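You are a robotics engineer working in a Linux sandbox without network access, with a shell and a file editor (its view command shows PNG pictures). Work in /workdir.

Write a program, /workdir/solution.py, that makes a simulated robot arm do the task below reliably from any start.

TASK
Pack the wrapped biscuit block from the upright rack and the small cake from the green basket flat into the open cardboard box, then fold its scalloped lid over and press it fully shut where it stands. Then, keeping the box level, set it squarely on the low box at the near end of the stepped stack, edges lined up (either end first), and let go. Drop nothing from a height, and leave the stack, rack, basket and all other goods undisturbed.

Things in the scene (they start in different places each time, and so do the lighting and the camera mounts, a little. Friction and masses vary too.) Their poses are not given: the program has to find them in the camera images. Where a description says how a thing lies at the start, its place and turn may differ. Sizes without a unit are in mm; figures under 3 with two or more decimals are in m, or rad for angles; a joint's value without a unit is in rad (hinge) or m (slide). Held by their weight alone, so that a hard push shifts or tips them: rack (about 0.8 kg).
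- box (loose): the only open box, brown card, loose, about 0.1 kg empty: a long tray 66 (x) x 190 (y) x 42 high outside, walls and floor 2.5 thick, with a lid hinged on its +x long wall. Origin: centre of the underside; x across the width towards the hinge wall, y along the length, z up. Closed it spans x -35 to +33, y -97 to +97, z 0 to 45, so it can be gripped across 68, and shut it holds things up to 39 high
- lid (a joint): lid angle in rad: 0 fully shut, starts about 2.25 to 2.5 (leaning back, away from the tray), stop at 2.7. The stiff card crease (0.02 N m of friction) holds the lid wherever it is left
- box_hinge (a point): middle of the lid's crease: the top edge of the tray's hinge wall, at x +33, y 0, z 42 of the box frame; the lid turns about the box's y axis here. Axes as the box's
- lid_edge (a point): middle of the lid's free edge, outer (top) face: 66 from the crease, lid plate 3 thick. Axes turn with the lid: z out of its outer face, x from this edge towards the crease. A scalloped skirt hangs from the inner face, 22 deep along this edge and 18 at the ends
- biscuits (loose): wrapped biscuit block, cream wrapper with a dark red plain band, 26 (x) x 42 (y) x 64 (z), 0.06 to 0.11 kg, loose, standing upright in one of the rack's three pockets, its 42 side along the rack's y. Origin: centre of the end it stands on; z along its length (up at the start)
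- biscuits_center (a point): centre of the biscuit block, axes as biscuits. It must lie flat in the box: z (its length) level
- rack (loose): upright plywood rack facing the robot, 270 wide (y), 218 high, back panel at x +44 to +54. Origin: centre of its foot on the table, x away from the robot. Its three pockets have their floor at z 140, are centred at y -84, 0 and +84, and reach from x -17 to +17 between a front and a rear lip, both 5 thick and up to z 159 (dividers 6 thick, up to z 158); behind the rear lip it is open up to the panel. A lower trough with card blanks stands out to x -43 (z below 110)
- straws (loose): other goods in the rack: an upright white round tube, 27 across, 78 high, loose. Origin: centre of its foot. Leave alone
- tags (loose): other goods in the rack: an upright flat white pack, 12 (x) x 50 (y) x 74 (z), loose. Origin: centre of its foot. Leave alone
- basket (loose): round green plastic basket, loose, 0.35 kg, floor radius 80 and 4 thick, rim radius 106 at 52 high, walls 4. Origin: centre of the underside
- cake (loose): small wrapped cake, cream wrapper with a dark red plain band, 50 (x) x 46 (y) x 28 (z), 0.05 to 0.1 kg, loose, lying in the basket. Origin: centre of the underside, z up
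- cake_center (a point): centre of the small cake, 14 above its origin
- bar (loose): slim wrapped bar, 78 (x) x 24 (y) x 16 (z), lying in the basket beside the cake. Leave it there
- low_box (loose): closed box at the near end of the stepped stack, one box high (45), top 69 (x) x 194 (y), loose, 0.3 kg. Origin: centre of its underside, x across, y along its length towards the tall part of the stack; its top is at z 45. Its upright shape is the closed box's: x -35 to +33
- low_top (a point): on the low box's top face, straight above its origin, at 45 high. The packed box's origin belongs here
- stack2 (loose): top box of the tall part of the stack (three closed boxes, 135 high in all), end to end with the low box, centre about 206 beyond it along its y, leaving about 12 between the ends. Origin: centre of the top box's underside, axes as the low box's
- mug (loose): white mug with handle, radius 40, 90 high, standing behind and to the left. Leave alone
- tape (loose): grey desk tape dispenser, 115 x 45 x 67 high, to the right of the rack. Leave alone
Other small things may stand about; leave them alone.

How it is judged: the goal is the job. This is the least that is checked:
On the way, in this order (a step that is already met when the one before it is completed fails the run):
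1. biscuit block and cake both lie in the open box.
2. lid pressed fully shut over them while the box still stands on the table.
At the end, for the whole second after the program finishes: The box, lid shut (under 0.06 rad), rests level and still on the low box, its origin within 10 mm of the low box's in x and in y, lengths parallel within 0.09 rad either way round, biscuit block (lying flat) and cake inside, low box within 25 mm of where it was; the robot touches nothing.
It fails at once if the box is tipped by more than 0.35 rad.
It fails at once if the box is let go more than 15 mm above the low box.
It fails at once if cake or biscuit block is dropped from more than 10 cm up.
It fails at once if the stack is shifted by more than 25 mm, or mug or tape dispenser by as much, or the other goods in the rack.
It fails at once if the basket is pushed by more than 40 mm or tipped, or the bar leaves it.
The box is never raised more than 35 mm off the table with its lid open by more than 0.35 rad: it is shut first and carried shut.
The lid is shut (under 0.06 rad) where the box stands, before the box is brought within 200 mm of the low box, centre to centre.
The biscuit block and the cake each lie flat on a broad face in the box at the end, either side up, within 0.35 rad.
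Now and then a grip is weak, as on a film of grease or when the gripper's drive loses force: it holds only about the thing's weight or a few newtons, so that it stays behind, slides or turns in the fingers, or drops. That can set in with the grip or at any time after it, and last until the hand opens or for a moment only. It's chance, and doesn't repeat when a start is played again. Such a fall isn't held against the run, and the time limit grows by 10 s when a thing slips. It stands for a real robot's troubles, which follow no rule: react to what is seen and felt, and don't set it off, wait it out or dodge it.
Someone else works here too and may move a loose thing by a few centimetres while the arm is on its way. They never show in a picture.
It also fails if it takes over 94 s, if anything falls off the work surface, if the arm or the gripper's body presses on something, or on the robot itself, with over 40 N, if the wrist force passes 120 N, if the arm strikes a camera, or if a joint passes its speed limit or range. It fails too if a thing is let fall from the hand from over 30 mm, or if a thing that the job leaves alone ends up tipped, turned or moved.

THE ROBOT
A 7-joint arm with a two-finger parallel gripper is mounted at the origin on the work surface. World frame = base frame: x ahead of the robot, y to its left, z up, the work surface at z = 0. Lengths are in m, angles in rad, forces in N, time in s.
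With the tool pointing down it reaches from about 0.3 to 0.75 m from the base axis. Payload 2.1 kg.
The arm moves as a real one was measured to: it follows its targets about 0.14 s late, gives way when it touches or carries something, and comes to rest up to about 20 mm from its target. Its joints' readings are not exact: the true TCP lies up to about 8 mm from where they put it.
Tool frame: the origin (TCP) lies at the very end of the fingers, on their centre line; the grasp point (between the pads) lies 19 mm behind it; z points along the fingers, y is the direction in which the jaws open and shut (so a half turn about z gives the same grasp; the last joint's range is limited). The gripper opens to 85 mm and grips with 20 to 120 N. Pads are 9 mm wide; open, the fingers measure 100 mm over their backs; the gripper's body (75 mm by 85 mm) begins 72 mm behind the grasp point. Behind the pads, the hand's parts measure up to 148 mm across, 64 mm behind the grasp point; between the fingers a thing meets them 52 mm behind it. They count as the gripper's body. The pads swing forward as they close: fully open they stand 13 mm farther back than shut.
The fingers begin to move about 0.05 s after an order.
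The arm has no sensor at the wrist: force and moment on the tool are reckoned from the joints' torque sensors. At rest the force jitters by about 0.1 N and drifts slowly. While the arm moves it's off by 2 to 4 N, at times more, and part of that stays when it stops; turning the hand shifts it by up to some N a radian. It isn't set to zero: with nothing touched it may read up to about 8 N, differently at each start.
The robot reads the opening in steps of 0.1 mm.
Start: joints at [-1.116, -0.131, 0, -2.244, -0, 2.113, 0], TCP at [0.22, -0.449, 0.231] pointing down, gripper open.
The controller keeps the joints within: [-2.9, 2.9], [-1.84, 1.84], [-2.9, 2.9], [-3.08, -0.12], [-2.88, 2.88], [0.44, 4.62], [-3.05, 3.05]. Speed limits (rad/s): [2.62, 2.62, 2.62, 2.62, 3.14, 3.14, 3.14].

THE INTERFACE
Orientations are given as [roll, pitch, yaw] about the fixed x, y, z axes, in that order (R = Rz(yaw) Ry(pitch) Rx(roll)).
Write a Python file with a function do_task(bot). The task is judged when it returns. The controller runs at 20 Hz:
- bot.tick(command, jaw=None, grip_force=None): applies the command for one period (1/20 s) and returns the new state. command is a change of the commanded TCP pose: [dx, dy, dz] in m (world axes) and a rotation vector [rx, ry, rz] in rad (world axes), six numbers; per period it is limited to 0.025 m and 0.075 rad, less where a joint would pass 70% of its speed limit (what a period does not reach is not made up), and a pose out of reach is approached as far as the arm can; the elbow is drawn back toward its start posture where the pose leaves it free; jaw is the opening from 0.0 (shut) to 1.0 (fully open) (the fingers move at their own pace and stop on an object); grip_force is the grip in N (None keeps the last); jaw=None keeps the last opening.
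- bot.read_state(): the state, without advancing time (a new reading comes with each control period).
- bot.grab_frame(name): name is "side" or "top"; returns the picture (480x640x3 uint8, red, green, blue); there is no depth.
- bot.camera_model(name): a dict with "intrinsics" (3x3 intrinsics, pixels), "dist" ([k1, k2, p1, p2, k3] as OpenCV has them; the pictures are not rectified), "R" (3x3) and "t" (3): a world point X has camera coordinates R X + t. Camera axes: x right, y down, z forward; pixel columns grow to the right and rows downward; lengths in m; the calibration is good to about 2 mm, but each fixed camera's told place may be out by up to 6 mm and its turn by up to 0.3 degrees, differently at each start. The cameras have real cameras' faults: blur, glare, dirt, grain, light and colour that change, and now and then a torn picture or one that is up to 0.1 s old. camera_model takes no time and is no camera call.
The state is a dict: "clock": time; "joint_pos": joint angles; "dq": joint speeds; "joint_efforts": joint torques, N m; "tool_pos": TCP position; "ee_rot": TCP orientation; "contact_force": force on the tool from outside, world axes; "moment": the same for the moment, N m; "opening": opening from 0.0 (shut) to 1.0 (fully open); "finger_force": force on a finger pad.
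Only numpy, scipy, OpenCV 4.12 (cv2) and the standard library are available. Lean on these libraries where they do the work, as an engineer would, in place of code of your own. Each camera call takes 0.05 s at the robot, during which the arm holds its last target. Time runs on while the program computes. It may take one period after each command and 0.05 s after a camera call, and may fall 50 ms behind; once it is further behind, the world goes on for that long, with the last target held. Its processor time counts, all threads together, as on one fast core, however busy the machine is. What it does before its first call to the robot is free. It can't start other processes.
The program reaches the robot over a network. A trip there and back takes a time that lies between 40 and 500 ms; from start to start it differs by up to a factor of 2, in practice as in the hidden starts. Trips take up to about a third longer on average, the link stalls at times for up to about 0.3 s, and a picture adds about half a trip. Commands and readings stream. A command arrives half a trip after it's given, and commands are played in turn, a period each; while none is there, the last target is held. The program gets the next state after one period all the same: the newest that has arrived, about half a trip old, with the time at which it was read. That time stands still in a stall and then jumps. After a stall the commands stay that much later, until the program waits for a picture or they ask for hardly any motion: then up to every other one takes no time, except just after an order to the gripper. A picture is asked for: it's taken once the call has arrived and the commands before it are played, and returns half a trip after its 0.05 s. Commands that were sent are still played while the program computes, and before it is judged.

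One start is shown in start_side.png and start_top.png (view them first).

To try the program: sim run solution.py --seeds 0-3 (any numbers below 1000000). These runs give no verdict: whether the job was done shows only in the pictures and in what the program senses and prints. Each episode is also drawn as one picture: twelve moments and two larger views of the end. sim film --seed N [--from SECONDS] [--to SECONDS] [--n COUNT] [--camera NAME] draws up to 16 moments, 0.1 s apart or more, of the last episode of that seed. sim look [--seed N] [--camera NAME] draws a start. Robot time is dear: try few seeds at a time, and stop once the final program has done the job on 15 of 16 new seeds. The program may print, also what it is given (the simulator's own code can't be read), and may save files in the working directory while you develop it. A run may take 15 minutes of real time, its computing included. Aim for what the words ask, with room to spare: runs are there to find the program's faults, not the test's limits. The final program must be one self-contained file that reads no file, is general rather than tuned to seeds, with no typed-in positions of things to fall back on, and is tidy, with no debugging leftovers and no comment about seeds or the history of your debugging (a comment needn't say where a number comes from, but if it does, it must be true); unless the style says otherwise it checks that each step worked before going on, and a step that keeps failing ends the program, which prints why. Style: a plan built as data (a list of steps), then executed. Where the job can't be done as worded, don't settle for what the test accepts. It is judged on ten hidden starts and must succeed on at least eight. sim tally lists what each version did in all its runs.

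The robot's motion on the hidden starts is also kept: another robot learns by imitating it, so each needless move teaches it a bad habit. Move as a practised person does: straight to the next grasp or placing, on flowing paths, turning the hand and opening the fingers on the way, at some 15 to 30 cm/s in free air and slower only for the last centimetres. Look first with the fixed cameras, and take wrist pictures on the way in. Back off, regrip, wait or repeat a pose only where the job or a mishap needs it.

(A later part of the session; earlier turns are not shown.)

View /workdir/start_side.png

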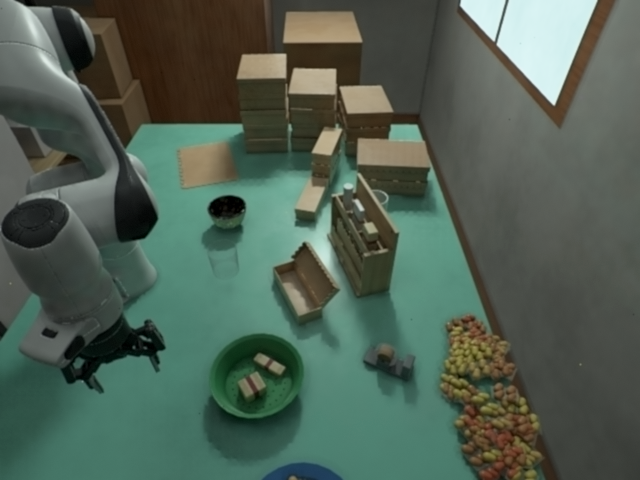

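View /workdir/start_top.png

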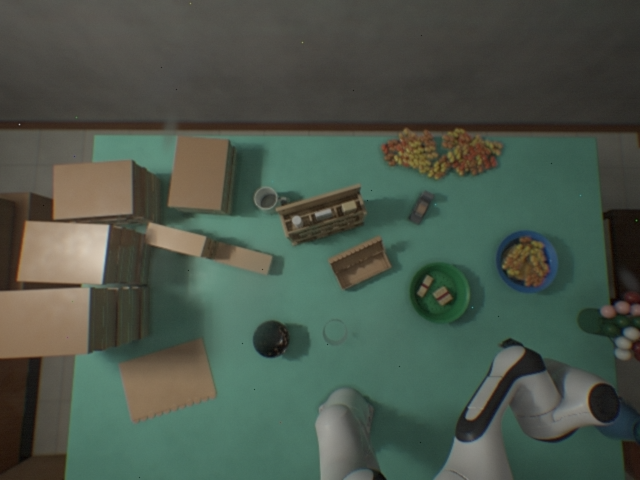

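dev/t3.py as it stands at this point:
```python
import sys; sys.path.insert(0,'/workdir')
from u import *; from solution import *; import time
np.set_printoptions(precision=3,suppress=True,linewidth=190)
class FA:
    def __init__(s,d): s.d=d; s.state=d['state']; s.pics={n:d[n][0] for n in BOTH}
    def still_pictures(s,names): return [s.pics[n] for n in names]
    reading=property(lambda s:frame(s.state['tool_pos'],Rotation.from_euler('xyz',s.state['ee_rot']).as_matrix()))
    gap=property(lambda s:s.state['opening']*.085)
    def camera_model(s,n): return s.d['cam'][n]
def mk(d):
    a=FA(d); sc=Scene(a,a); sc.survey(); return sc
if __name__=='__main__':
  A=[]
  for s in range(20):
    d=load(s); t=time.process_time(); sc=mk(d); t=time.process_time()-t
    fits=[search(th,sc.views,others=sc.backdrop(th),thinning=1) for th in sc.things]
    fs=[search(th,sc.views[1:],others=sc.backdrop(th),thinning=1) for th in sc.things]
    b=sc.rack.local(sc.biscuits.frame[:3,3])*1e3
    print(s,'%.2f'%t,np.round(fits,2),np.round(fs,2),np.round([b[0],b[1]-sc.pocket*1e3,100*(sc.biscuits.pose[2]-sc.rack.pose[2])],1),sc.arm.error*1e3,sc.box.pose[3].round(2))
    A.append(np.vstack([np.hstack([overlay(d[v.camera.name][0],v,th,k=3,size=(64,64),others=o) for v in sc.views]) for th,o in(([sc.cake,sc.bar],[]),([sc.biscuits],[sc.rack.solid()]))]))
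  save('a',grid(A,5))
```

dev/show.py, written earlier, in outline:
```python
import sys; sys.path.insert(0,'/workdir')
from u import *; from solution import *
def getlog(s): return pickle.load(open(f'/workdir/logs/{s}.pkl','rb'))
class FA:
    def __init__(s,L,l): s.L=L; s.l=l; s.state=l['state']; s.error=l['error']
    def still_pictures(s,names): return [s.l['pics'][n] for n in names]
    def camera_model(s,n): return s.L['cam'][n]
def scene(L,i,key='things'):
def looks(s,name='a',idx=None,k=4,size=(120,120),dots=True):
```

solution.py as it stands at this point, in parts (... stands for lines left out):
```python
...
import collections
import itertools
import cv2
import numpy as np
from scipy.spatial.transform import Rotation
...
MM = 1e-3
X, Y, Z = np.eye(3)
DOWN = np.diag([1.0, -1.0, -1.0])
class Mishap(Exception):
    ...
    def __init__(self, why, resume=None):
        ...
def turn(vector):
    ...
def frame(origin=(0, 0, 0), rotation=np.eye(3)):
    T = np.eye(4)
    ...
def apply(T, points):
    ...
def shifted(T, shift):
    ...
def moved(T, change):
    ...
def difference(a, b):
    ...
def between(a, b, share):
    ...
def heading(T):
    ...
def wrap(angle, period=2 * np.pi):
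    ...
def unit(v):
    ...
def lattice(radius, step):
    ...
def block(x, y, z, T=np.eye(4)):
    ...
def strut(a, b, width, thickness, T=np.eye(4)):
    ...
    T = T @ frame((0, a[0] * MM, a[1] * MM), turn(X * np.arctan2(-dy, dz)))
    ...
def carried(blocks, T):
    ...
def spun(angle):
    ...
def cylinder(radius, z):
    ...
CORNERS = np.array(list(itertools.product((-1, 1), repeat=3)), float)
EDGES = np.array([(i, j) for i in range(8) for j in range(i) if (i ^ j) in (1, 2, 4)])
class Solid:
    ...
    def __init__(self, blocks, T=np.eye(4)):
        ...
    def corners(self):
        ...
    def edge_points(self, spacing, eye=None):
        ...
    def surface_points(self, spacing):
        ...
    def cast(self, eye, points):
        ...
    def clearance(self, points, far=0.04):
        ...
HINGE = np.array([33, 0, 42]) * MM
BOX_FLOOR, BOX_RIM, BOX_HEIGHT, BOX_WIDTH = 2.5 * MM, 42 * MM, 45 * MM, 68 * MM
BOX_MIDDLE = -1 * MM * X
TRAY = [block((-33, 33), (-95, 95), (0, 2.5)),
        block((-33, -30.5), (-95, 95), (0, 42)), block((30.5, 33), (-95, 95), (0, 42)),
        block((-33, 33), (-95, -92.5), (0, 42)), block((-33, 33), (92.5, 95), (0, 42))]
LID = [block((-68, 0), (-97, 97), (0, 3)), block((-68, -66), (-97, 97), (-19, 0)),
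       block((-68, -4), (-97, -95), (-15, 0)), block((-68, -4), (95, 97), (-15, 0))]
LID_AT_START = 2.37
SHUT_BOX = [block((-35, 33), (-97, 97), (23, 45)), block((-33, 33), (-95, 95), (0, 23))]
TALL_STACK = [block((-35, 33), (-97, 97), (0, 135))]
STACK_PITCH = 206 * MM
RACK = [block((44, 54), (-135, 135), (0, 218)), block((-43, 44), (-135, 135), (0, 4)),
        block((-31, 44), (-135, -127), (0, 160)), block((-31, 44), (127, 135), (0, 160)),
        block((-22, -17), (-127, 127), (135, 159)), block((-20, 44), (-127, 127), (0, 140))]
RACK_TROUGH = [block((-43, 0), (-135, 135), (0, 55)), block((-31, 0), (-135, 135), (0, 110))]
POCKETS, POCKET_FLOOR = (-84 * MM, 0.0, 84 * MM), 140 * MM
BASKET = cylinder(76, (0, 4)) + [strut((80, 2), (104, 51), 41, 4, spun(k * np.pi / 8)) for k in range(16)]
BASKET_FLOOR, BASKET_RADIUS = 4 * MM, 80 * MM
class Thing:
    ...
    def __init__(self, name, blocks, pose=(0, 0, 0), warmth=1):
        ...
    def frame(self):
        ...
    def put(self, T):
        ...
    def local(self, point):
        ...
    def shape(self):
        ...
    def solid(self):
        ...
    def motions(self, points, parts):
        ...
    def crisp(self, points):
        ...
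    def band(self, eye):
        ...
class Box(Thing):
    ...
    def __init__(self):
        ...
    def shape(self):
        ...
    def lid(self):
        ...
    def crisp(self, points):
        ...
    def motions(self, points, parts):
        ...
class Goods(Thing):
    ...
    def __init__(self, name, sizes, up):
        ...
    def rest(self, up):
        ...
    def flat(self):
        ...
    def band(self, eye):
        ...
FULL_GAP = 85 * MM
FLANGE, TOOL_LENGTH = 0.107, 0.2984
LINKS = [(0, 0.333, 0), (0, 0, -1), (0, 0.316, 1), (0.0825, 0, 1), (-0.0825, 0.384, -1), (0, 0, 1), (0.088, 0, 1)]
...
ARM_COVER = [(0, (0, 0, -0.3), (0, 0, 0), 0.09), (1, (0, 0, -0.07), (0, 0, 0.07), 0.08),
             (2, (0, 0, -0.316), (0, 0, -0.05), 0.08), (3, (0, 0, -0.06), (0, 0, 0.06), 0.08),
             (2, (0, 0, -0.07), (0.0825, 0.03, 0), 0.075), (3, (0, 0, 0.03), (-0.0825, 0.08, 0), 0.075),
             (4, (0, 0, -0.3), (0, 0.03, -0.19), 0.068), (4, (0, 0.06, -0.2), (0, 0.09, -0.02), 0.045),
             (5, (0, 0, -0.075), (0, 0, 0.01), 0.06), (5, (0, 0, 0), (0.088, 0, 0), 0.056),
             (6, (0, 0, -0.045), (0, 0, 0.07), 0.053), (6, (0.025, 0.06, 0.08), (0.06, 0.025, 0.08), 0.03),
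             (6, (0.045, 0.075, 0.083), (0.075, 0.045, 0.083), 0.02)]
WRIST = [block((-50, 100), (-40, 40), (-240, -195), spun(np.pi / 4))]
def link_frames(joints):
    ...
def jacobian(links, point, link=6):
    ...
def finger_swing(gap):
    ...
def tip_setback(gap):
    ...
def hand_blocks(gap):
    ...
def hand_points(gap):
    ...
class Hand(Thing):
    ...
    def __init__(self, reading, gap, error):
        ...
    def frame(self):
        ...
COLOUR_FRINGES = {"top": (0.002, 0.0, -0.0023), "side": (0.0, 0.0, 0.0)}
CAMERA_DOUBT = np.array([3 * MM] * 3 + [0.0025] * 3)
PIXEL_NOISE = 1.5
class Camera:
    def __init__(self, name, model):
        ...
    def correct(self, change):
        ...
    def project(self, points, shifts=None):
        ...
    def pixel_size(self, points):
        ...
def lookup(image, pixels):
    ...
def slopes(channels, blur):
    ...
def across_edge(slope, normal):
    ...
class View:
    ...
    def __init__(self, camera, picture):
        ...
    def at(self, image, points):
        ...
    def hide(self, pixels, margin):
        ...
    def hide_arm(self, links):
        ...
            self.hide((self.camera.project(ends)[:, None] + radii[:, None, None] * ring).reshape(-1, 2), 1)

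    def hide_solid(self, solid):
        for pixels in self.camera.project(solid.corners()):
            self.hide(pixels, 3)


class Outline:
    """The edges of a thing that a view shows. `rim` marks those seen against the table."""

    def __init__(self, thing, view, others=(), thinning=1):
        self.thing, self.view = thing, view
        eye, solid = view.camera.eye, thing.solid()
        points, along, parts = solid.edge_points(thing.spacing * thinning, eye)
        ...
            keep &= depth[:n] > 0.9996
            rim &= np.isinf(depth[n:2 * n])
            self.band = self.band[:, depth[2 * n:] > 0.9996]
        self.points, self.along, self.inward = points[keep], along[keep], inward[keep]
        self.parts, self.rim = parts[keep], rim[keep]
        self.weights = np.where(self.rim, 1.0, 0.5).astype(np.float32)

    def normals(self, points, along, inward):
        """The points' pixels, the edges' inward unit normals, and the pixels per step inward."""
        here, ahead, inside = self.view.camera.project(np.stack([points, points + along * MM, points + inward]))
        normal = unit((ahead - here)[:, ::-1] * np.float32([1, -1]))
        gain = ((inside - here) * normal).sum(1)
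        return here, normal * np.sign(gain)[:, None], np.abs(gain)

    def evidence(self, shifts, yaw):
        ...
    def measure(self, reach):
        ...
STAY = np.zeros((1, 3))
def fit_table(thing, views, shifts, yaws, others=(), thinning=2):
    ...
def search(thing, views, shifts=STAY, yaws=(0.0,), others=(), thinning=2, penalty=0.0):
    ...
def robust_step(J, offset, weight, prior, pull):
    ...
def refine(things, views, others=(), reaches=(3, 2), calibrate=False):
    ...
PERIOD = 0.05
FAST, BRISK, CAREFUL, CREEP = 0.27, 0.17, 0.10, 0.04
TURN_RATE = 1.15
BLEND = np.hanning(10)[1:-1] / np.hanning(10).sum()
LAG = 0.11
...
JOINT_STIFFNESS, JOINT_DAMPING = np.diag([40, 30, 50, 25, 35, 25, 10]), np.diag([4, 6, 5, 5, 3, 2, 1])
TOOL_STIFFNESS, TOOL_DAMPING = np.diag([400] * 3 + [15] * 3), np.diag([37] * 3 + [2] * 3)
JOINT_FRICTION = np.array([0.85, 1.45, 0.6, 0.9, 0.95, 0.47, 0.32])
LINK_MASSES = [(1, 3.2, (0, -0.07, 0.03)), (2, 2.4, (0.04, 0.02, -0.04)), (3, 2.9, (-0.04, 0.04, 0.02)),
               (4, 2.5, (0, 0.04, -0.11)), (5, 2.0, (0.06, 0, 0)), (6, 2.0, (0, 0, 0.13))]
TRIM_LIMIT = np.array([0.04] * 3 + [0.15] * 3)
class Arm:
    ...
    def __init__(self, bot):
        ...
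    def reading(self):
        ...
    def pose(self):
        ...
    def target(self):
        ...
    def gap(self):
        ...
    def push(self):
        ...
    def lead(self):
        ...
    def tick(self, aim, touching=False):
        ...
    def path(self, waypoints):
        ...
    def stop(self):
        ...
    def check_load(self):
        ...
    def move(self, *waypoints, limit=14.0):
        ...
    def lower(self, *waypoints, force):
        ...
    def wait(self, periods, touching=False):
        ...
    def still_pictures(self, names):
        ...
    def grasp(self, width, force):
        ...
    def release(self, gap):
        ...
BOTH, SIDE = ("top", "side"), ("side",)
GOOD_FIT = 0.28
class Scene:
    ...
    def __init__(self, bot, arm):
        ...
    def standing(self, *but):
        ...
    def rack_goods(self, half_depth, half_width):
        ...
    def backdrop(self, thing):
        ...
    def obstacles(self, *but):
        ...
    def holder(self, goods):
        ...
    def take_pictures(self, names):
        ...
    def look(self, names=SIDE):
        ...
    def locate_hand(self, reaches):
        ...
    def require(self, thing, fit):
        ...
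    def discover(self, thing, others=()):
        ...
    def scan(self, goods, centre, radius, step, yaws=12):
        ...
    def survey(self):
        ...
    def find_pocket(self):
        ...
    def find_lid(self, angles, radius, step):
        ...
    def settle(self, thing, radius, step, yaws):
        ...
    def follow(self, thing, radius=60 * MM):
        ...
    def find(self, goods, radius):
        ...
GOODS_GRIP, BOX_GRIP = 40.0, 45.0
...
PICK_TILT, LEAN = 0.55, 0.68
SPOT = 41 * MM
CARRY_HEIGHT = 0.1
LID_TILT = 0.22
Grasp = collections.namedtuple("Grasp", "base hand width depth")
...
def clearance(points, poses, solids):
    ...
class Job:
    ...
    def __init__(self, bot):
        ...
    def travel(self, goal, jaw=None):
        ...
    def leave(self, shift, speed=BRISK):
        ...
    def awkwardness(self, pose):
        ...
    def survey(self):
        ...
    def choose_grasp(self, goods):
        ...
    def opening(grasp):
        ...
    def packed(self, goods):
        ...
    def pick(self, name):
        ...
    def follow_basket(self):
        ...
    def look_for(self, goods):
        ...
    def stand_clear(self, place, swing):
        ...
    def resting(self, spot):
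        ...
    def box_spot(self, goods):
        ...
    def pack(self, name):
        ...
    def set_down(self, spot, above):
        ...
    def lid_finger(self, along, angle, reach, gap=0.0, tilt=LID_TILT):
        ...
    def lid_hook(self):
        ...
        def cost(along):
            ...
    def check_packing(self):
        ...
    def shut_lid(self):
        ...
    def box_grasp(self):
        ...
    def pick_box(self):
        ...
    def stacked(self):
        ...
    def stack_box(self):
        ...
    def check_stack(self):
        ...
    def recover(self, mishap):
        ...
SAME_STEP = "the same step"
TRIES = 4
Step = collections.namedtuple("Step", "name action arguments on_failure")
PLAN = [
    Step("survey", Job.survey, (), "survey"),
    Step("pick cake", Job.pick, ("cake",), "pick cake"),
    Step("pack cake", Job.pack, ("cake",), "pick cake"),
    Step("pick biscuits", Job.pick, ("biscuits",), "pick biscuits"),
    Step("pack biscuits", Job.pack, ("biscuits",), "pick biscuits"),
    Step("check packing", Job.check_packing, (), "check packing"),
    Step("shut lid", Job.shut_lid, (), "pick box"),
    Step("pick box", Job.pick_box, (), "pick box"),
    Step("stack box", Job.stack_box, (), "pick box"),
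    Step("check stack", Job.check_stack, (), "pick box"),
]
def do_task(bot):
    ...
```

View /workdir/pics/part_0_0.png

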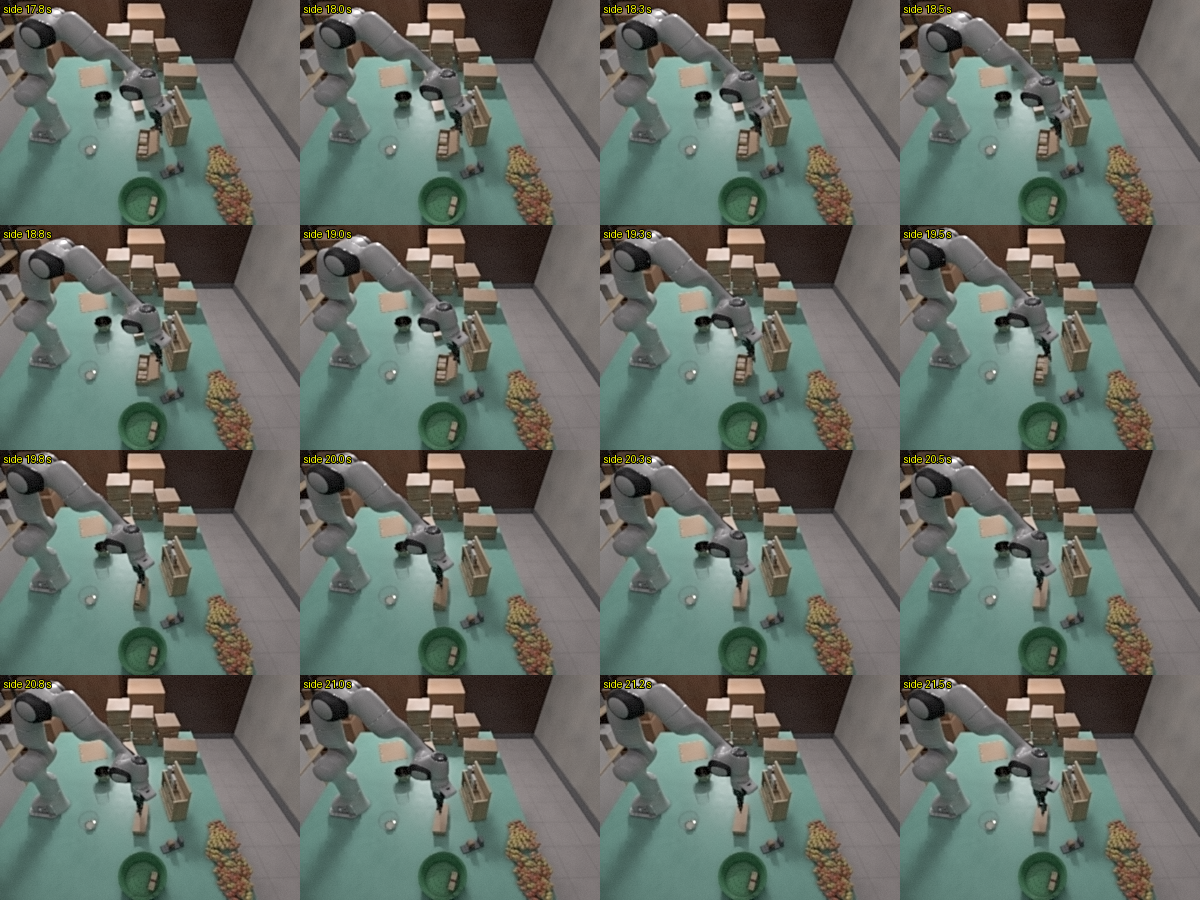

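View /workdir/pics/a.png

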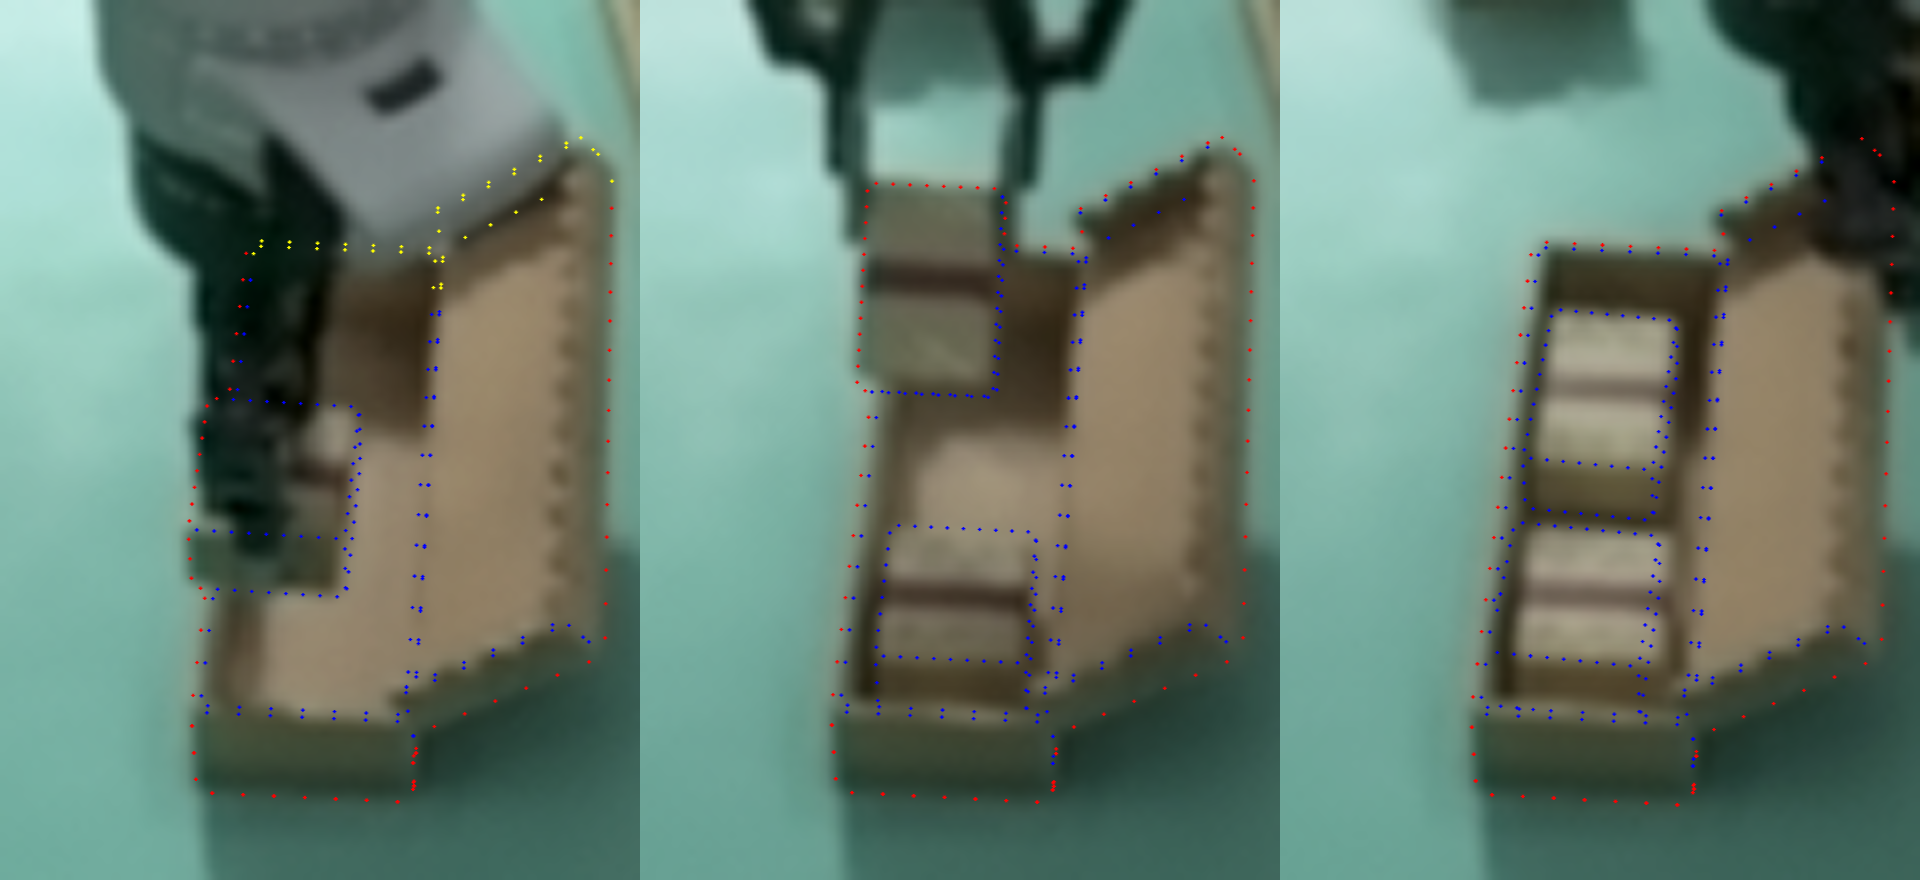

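```bash
cd /workdir; cp solution.py dev/v1.py; python3 - <<'E'
s=open('/workdir/solution.py').read()
a=s.index('class Outline:');b=s.index('    def normals(')
s=s[:a]+'''# What lies on the inner and the outer side of an edge.
TOP_TABLE, WALL_TABLE, TOP_WALL, TOP_TOP, WALL_WALL = range(5)


class Outline:
    """The edges of a thing that a view shows, each of one of the kinds above."""

    def __init__(self, thing, view, others=(), thinning=1):
        self.thing, self.view = thing, view
        eye, solid = view.camera.eye, thing.solid()
        points, along, parts = solid.edge_points(thing.spacing * thinning, eye)
        seen = (solid.cast(eye, points)[0] > 0.9996) & thing.crisp(points)
        points, along, parts, n = points[seen], along[seen], parts[seen], seen.sum()
        inward = unit(np.cross(points - eye, along)) * view.camera.pixel_size(points)[:, None]
        probes = np.concatenate([points + k * inward for k in (1.5, -1.5, 0.3, -0.3)])
        depth, face = solid.cast(eye, probes)
        depth, face = np.minimum(depth, 2).reshape(4, n), face.reshape(4, n, 3)
        own = depth < 2
        keep = (own[0] != own[1]) & (own[2] != own[3])
        if thing.warmth > 0:
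            crease = (np.abs((face[2] * face[3]).sum(1)) < 0.8) | (np.abs(depth[2] - depth[3]) > 0.008)
            keep |= crease & own[:2].any(0)
        self.band, self.whole = thing.band(eye), keep.sum()
        depth, face = depth[:2], face[:2]
        for other in others:
            reached, hit = other.cast(eye, np.concatenate([probes[:2 * n], points, self.band[0]]))
            nearer = reached[:2 * n].reshape(2, n) < depth
            depth[nearer], face[nearer] = reached[:2 * n][nearer.ravel()], hit[:2 * n][nearer.ravel()]
            keep &= reached[2 * n:3 * n] > 0.9996
            self.band = self.band[:, reached[3 * n:] > 0.9996]
        table = depth == 2
        top = (np.abs(face[..., 2]) > 0.6) & ~table
        rank = 4 * ~table + 2 * top + own[:2]
        inward[rank[1] > rank[0]] *= -1
        kinds = np.where(table.any(0), WALL_TABLE - top.sum(0), np.choose(top.sum(0), (WALL_WALL, TOP_WALL, TOP_TOP)))
        self.points, self.along, self.inward = points[keep], along[keep], inward[keep]
        self.parts, self.kinds = parts[keep], kinds[keep]
        self.rim = self.kinds <= WALL_TABLE
        self.weights = np.where(self.rim, 1.0, 0.5).astype(np.float32)

'''+s[b:]
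open('/workdir/solution.py','w').write(s)
E
cd dev; export OMP_NUM_THREADS=1 OPENBLAS_NUM_THREADS=1; cat > learn.py <<'E'
from t3 import *; import show
from scipy.optimize import minimize
rng=np.random.default_rng(0); D={}
def add(sc,th,group):
    for v in sc.views:
        o=Outline(th,v,sc.backdrop(th))
        if not len(o.points): continue
        px,n,_=o.normals(o.points,o.along,o.inward); ok=lookup(v.clear,px)>.99
        for lab,reps in((1,3),(0,3)):
            for r in range(reps):
                d=rng.uniform(-.8,.8,len(px)) if lab else rng.uniform(3,16,len(px))*rng.choice([-1,1],len(px))
                l,w=across_edge(lookup(v.coarse,px+n*d[:,None]),n)
                for k in range(5):
                    m=ok&(o.kinds==k); D.setdefault((group,v.camera.name,k),[]).append(np.c_[l[m],w[m],np.full(m.sum(),lab)])
for s in range(20):
    sc=mk(load(s))
    for t in(sc.box,sc.low_box,sc.tall_stack,sc.rack): add(sc,t,'card')
    for t in(sc.cake,sc.bar,sc.biscuits): add(sc,t,'goods')
pickle.dump(D,open('D.pkl','wb'))
for key in sorted(D):
    a=np.concatenate(D[key])
    if len(a)<300: continue
    l,w,y=a.T; F=np.c_[np.tanh(w*25),np.tanh(l*12),np.abs(np.tanh(l*12)),np.ones(len(a))]
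    r=minimize(lambda c:np.logaddexp(0,-(2*y-1)*(F@c)).mean()+1e-3*c@c,np.zeros(4))
    print(key,len(a)//6,np.round(r.x,1),'loss %.2f'%r.fun,'mean llr',(F@r.x)[y==1].mean().round(1),(F@r.x)[y==0].mean().round(1),'l',np.percentile(l[y==1],[15,50,85]),'w',np.percentile(w[y==1],[15,50,85]))
E
python3 learn.py
```

```text
('card', 'side', 0) 2805 [ 4.9  1.5  3.  -2.7] loss 0.31 mean llr 2.2 -2.0 l [-0.042  0.011  0.141] w [0.011 0.04  0.063]
('card', 'side', 1) 4333 [ 3.8 -1.6  3.2 -2.9] loss 0.34 mean llr 2.0 -1.7 l [-0.155 -0.064  0.029] w [0.011 0.032 0.056]
('card', 'side', 2) 3877 [ 0.9  2.2  2.2 -1.5] loss 0.46 mean llr 1.3 -0.9 l [0.005 0.073 0.137] w [-0.01   0.009  0.033]
('card', 'side', 3) 980 [ 0.2 -0.   2.2 -0.8] loss 0.64 mean llr 0.2 -0.2 l [-0.066  0.004  0.069] w [-0.006  0.001  0.01 ]
('card', 'side', 4) 1177 [ 0.5 -0.4  2.2 -0.9] loss 0.63 mean llr 0.3 -0.2 l [-0.084 -0.004  0.051] w [-0.032  0.002  0.035]
('card', 'top', 0) 8226 [ 6.2  1.2  1.3 -3.7] loss 0.16 mean llr 2.9 -3.2 l [-0.054  0.013  0.105] w [0.064 0.083 0.096]
('card', 'top', 1) 1110 [ 6.1  0.7  1.3 -3.6] loss 0.19 mean llr 2.6 -3.0 l [-0.087  0.015  0.077] w [0.05  0.073 0.088]
('card', 'top', 2) 3919 [ 0.1  1.1  1.8 -0.8] loss 0.61 mean llr 0.4 -0.3 l [-0.044  0.031  0.105] w [-0.023 -0.     0.018]
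('card', 'top', 3) 1307 [ 0.3 -0.4  2.9 -1.2] loss 0.59 mean llr 0.5 -0.4 l [-0.074 -0.019  0.117] w [-0.032  0.003  0.036]
('card', 'top', 4) 688 [ 0.1 -0.5  1.3 -0.6] loss 0.66 mean llr 0.1 -0.1 l [-0.084 -0.025  0.06 ] w [-0.034 -0.001  0.03 ]
('goods', 'side', 0) 1286 [ 3.   3.   1.7 -3.9] loss 0.18 mean llr 2.9 -3.6 l [0.071 0.138 0.214] w [0.067 0.088 0.11 ]
('goods', 'side', 1) 713 [ 4.6 -0.8 -0.7 -2.1] loss 0.39 mean llr 1.3 -2.2 l [-0.033  0.025  0.1  ] w [0.032 0.071 0.105]
('goods', 'side', 2) 1157 [ 1.2  2.4  1.9 -1.9] loss 0.37 mean llr 1.8 -1.5 l [0.035 0.129 0.187] w [-0.007  0.006  0.078]
('goods', 'side', 3) 147 [ 0.2  3.7  1.7 -1.9] loss 0.27 mean llr 2.3 -2.2 l [0.049 0.121 0.174] w [-0.015 -0.006  0.001]
('goods', 'side', 4) 162 [-0.4  1.1 -0.5  0.1] loss 0.65 mean llr 0.2 -0.2 l [-0.023  0.027  0.109] w [-0.014 -0.002  0.003]
('goods', 'top', 0) 1987 [ 3.2  3.2  1.1 -3.9] loss 0.14 mean llr 2.9 -4.7 l [0.078 0.122 0.178] w [0.08  0.107 0.133]
('goods', 'top', 1) 301 [ 4.   3.   0.7 -3.8] loss 0.16 mean llr 2.8 -4.3 l [0.051 0.094 0.146] w [0.07  0.102 0.13 ]
('goods', 'top', 2) 583 [ 1.9  0.8  2.6 -1.7] loss 0.51 mean llr 0.9 -0.8 l [-0.081  0.063  0.136] w [-0.01   0.009  0.066]
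('goods', 'top', 3) 422 [-3.   3.8  2.1 -3. ] loss 0.12 mean llr 3.6 -4.0 l [0.082 0.161 0.207] w [-0.027 -0.019 -0.011]
```

```bash
cd /workdir/dev; python3 - <<'E'
from show import *
L=getlog(0); sc=scene(L,5); Ti=np.linalg.inv(sc.box.frame)
for x in L['ticks']:
    s=x[0]
    if 18.2<s['clock']<20.5 or 24.5<s['clock']<25.6: print('%.2f'%s['clock'],np.round(apply(Ti,s['tool_pos']+x[3])*1e3,1),np.round(apply(Ti,x[2][:3,3]+x[3])*1e3,1),np.round(x[6],1),round(s['finger_force'],1))
E
cd ..; sim film --seed 0 --from 18.6 --to 25.6 --n 6 --camera top
```

```text
18.23 [ 95.5  -0.8 107.7] [ 95.8   0.4 106.1] [-0.1 -0.4  0.7] 0.0
18.29 [ 95.4  -0.2 102.1] [ 96.    0.3 101.4] [2.2 0.2 1. ] 0.0
18.33 [95.5  0.2 97.6] [96.4  0.2 96.5] [ 1.4 -0.7  0.9] 0.0
18.39 [95.9  0.8 91. ] [97.   0.1 91.6] [1.2 0.1 1.8] 0.0
18.44 [96.2  1.  85.2] [97.7  0.1 86.9] [1.1 0.2 2.5] 0.0
18.49 [96.5  1.  79.7] [98.4  0.1 82.3] [1.5 1.3 1.9] 0.0
18.54 [97.5  0.8 75. ] [98.9  0.  78. ] [2.3 1.5 2.5] 0.8
18.59 [99.6  0.6 71.8] [99.1  0.  74.3] [2.2 1.4 1.5] 0.5
18.64 [101.2   0.6  69.3] [98.9  0.  71.4] [1.4 1.6 0.3] 0.6
18.69 [102.1   0.7  67.7] [98.1  0.  69.5] [1.3 1.6 0.4] 0.9
18.73 [102.2   0.6  67.2] [96.7  0.  68.7] [ 0.7  1.5 -0.3] 0.8
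18.79 [101.5   0.4  67.4] [94.8  0.  69. ] [ 1.3  1.3 -1.2] 0.6
18.84 [99.6  0.  68.4] [92.3  0.  70.2] [ 1.5  0.7 -2. ] 0.5
18.89 [96.9 -0.5 70.3] [89.4  0.  72.1] [ 3.2 -0.7 -1.6] 0.5
18.94 [93.5 -1.  73.1] [86.2  0.  74.5] [ 2.6 -0.2 -2.2] 0.6
18.98 [90.3 -1.2 75.7] [82.6  0.  77. ] [ 1.5 -0.7 -2. ] 0.7
19.04 [85.  -1.2 79.5] [78.8  0.  79.6] [ 2.7 -1.9 -1. ] 0.7
19.09 [80.3 -1.  82.8] [74.7  0.  82.2] [ 2.5 -1.2 -0.5] 0.8
19.14 [75.7 -0.8 86. ] [70.4  0.  84.6] [ 1.5 -0.6 -0.4] 0.9
19.19 [71.2 -0.7 89. ] [66.   0.  86.7] [ 0.1 -0.1  0.3] 1.2
19.24 [66.8 -0.5 91.8] [61.4  0.  88.7] [ 1.1 -0.4  2.1] 1.5
19.29 [62.5 -0.4 94.5] [56.7  0.  90.3] [ 0.9 -0.8  1.6] 1.4
19.34 [58.2 -0.5 96.7] [51.9  0.  91.6] [ 0.  -0.9  2.4] 1.5
19.39 [53.8 -0.5 98.4] [47.   0.  92.6] [ 0.6 -0.2  3.7] 1.8
19.44 [48.8 -0.4 99.2] [42.1  0.  93.2] [ 0.3 -0.2  2.1] 0.8
19.48 [43.7 -0.3 98.6] [37.2  0.  93.4] [-0.5  0.6  2.8] 0.5
19.54 [36.3 -0.2 96.5] [32.4  0.  93.2] [0.2 1.1 2.5] 0.4
19.58 [30.5 -0.1 94.1] [27.5  0.  92.6] [-0.4  1.5  1. ] 0.2
19.64 [22.7  0.4 90.2] [22.8  0.  91.6] [-2.2  1.3  1.2] 0.2
19.69 [16.7  0.9 86.8] [18.2  0.  90.1] [-1.8 -0.5  1.3] 0.2
19.74 [11.7  1.4 83.8] [13.7  0.  88.3] [-1.7  0.6 -0.4] 0.2
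19.79 [ 7.3  1.9 81.3] [ 9.4  0.  86.1] [-2.  -0.3 -0.7] 0.2
19.83 [ 4.   2.3 79.6] [ 5.3  0.  83.6] [-1.3 -0.  -1.7] 0.2
19.89 [-0.4  2.8 77.5] [ 1.5  0.  80.7] [-1.3  0.1 -1.1] 0.2
19.94 [-4.   3.1 75.8] [-2.   0.  77.4] [-1.3  0.   0.1] 0.2
19.99 [-7.4  3.4 73.3] [-5.2  0.  73.9] [-0.9  0.4  0.8] 0.2
20.04 [-10.5   3.5  70. ] [-8.  0. 70.] [-1.9  1.5  0.5] 0.2
20.09 [-12.8   3.6  66.2] [-10.5   0.   66. ] [-1.2  1.6  0.2] 0.2
20.13 [-14.3   3.6  62.7] [-12.6   0.   61.8] [-1.7  0.9  0.7] 0.2
20.19 [-15.9   3.4  57.4] [-14.3   0.   57.7] [-0.9 -0.1  0.8] 0.2
20.24 [-16.7   3.2  52.8] [-15.6   0.   53.9] [-1.1 -0.5 -0.5] 0.2
20.29 [-17.    2.9  48.4] [-16.7   0.   50.4] [-1.  -0.3  0.1] 0.2
20.34 [-16.8   2.6  45.2] [-17.4   0.   47.3] [-18.    4.6  47.4] 26.2
20.39 [-17.    2.5  46.7] [-16.8   2.6  45.2] [-0.  -0.9  1. ] 0.0
20.44 [-16.2   2.1  46.6] [-16.8   2.6  45.2] [ 0.7 -0.8  0. ] 0.0
20.49 [-16.    1.8  45.9] [-16.8   2.6  45.3] [-6.1  2.3 13.9] 7.9
24.53 [-28.1  24.3  50.9] [-31.5  28.4  49.6] [0.2 4.2 0.4] 0.0
24.58 [-28.9  24.8  50.6] [-32.   28.8  48.4] [1.1 4.  1.3] 0.0
24.63 [-29.8  25.7  50.3] [-32.3  29.   47. ] [0.  3.8 0.9] 0.0
24.68 [-30.8  26.7  49.7] [-32.6  29.2  45.5] [-0.6  4.   1.4] 0.0
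24.73 [-31.8  27.8  49. ] [-32.8  29.3  43.9] [-1.   3.1  0.9] 0.0
24.78 [-32.7  28.8  48.3] [-32.9  29.4  42.3] [-0.   4.5  0.6] 0.0
24.82 [-33.5  29.5  47.8] [-33.   29.4  40.6] [0.8 3.3 0.2] 0.0
24.88 [-34.3  30.2  46.7] [-33.1  29.5  39.1] [-0.5  2.8  0.6] 0.0
24.93 [-34.6  30.7  45.2] [-33.1  29.5  37.7] [0.5 3.2 0.2] 0.0
24.98 [-34.8  31.   43.6] [-33.1  29.5  36.7] [ 0.9  1.7 -0.1] 0.0
25.03 [-35.1  31.3  40.9] [-33.2  29.5  35.8] [ 1.2  0.5 -0.3] 0.0
25.08 [-35.6  31.5  38.5] [-33.2  29.5  35.3] [ 0.7  1.5 -0.9] 0.0
25.13 [-36.2  31.6  36.2] [-33.2  29.6  34.9] [ 1.4  0.9 -0.7] 0.0
25.18 [-36.8  31.6  34.1] [-33.2  29.6  34.6] [ 0.6  1.  -1.5] 0.0
25.23 [-37.   31.6  32.6] [-36.8  31.6  34.1] [-2.5  1.4  8.8] 5.5
25.27 [-36.5  31.5  32.9] [-36.8  31.6  34.1] [-2.9  1.2  3.2] 1.7
25.32 [-35.3  31.4  33.4] [-36.8  31.6  34.2] [-0.7  1.6 -0.2] 0.0
25.38 [-33.9  31.2  33.6] [-36.8  31.6  34.6] [ 0.5  0.6 -0.4] 0.0
25.43 [-33.1  31.2  33.6] [-36.8  31.6  35.7] [ 0.4  0.4 -0.2] 0.0
25.48 [-32.2  31.1  33.2] [-36.7  31.6  37.7] [-0.2  0.2  0.6] 0.0
25.53 [-31.8  31.   32.8] [-36.6  31.6  40.3] [-3.2  0.5  6.2] 2.9
25.58 [-31.9  31.   32.8] [-36.4  31.6  43.4] [-1.8  0.4  5.2] 2.4
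picture: /workdir/pics/part_1_0.png
```

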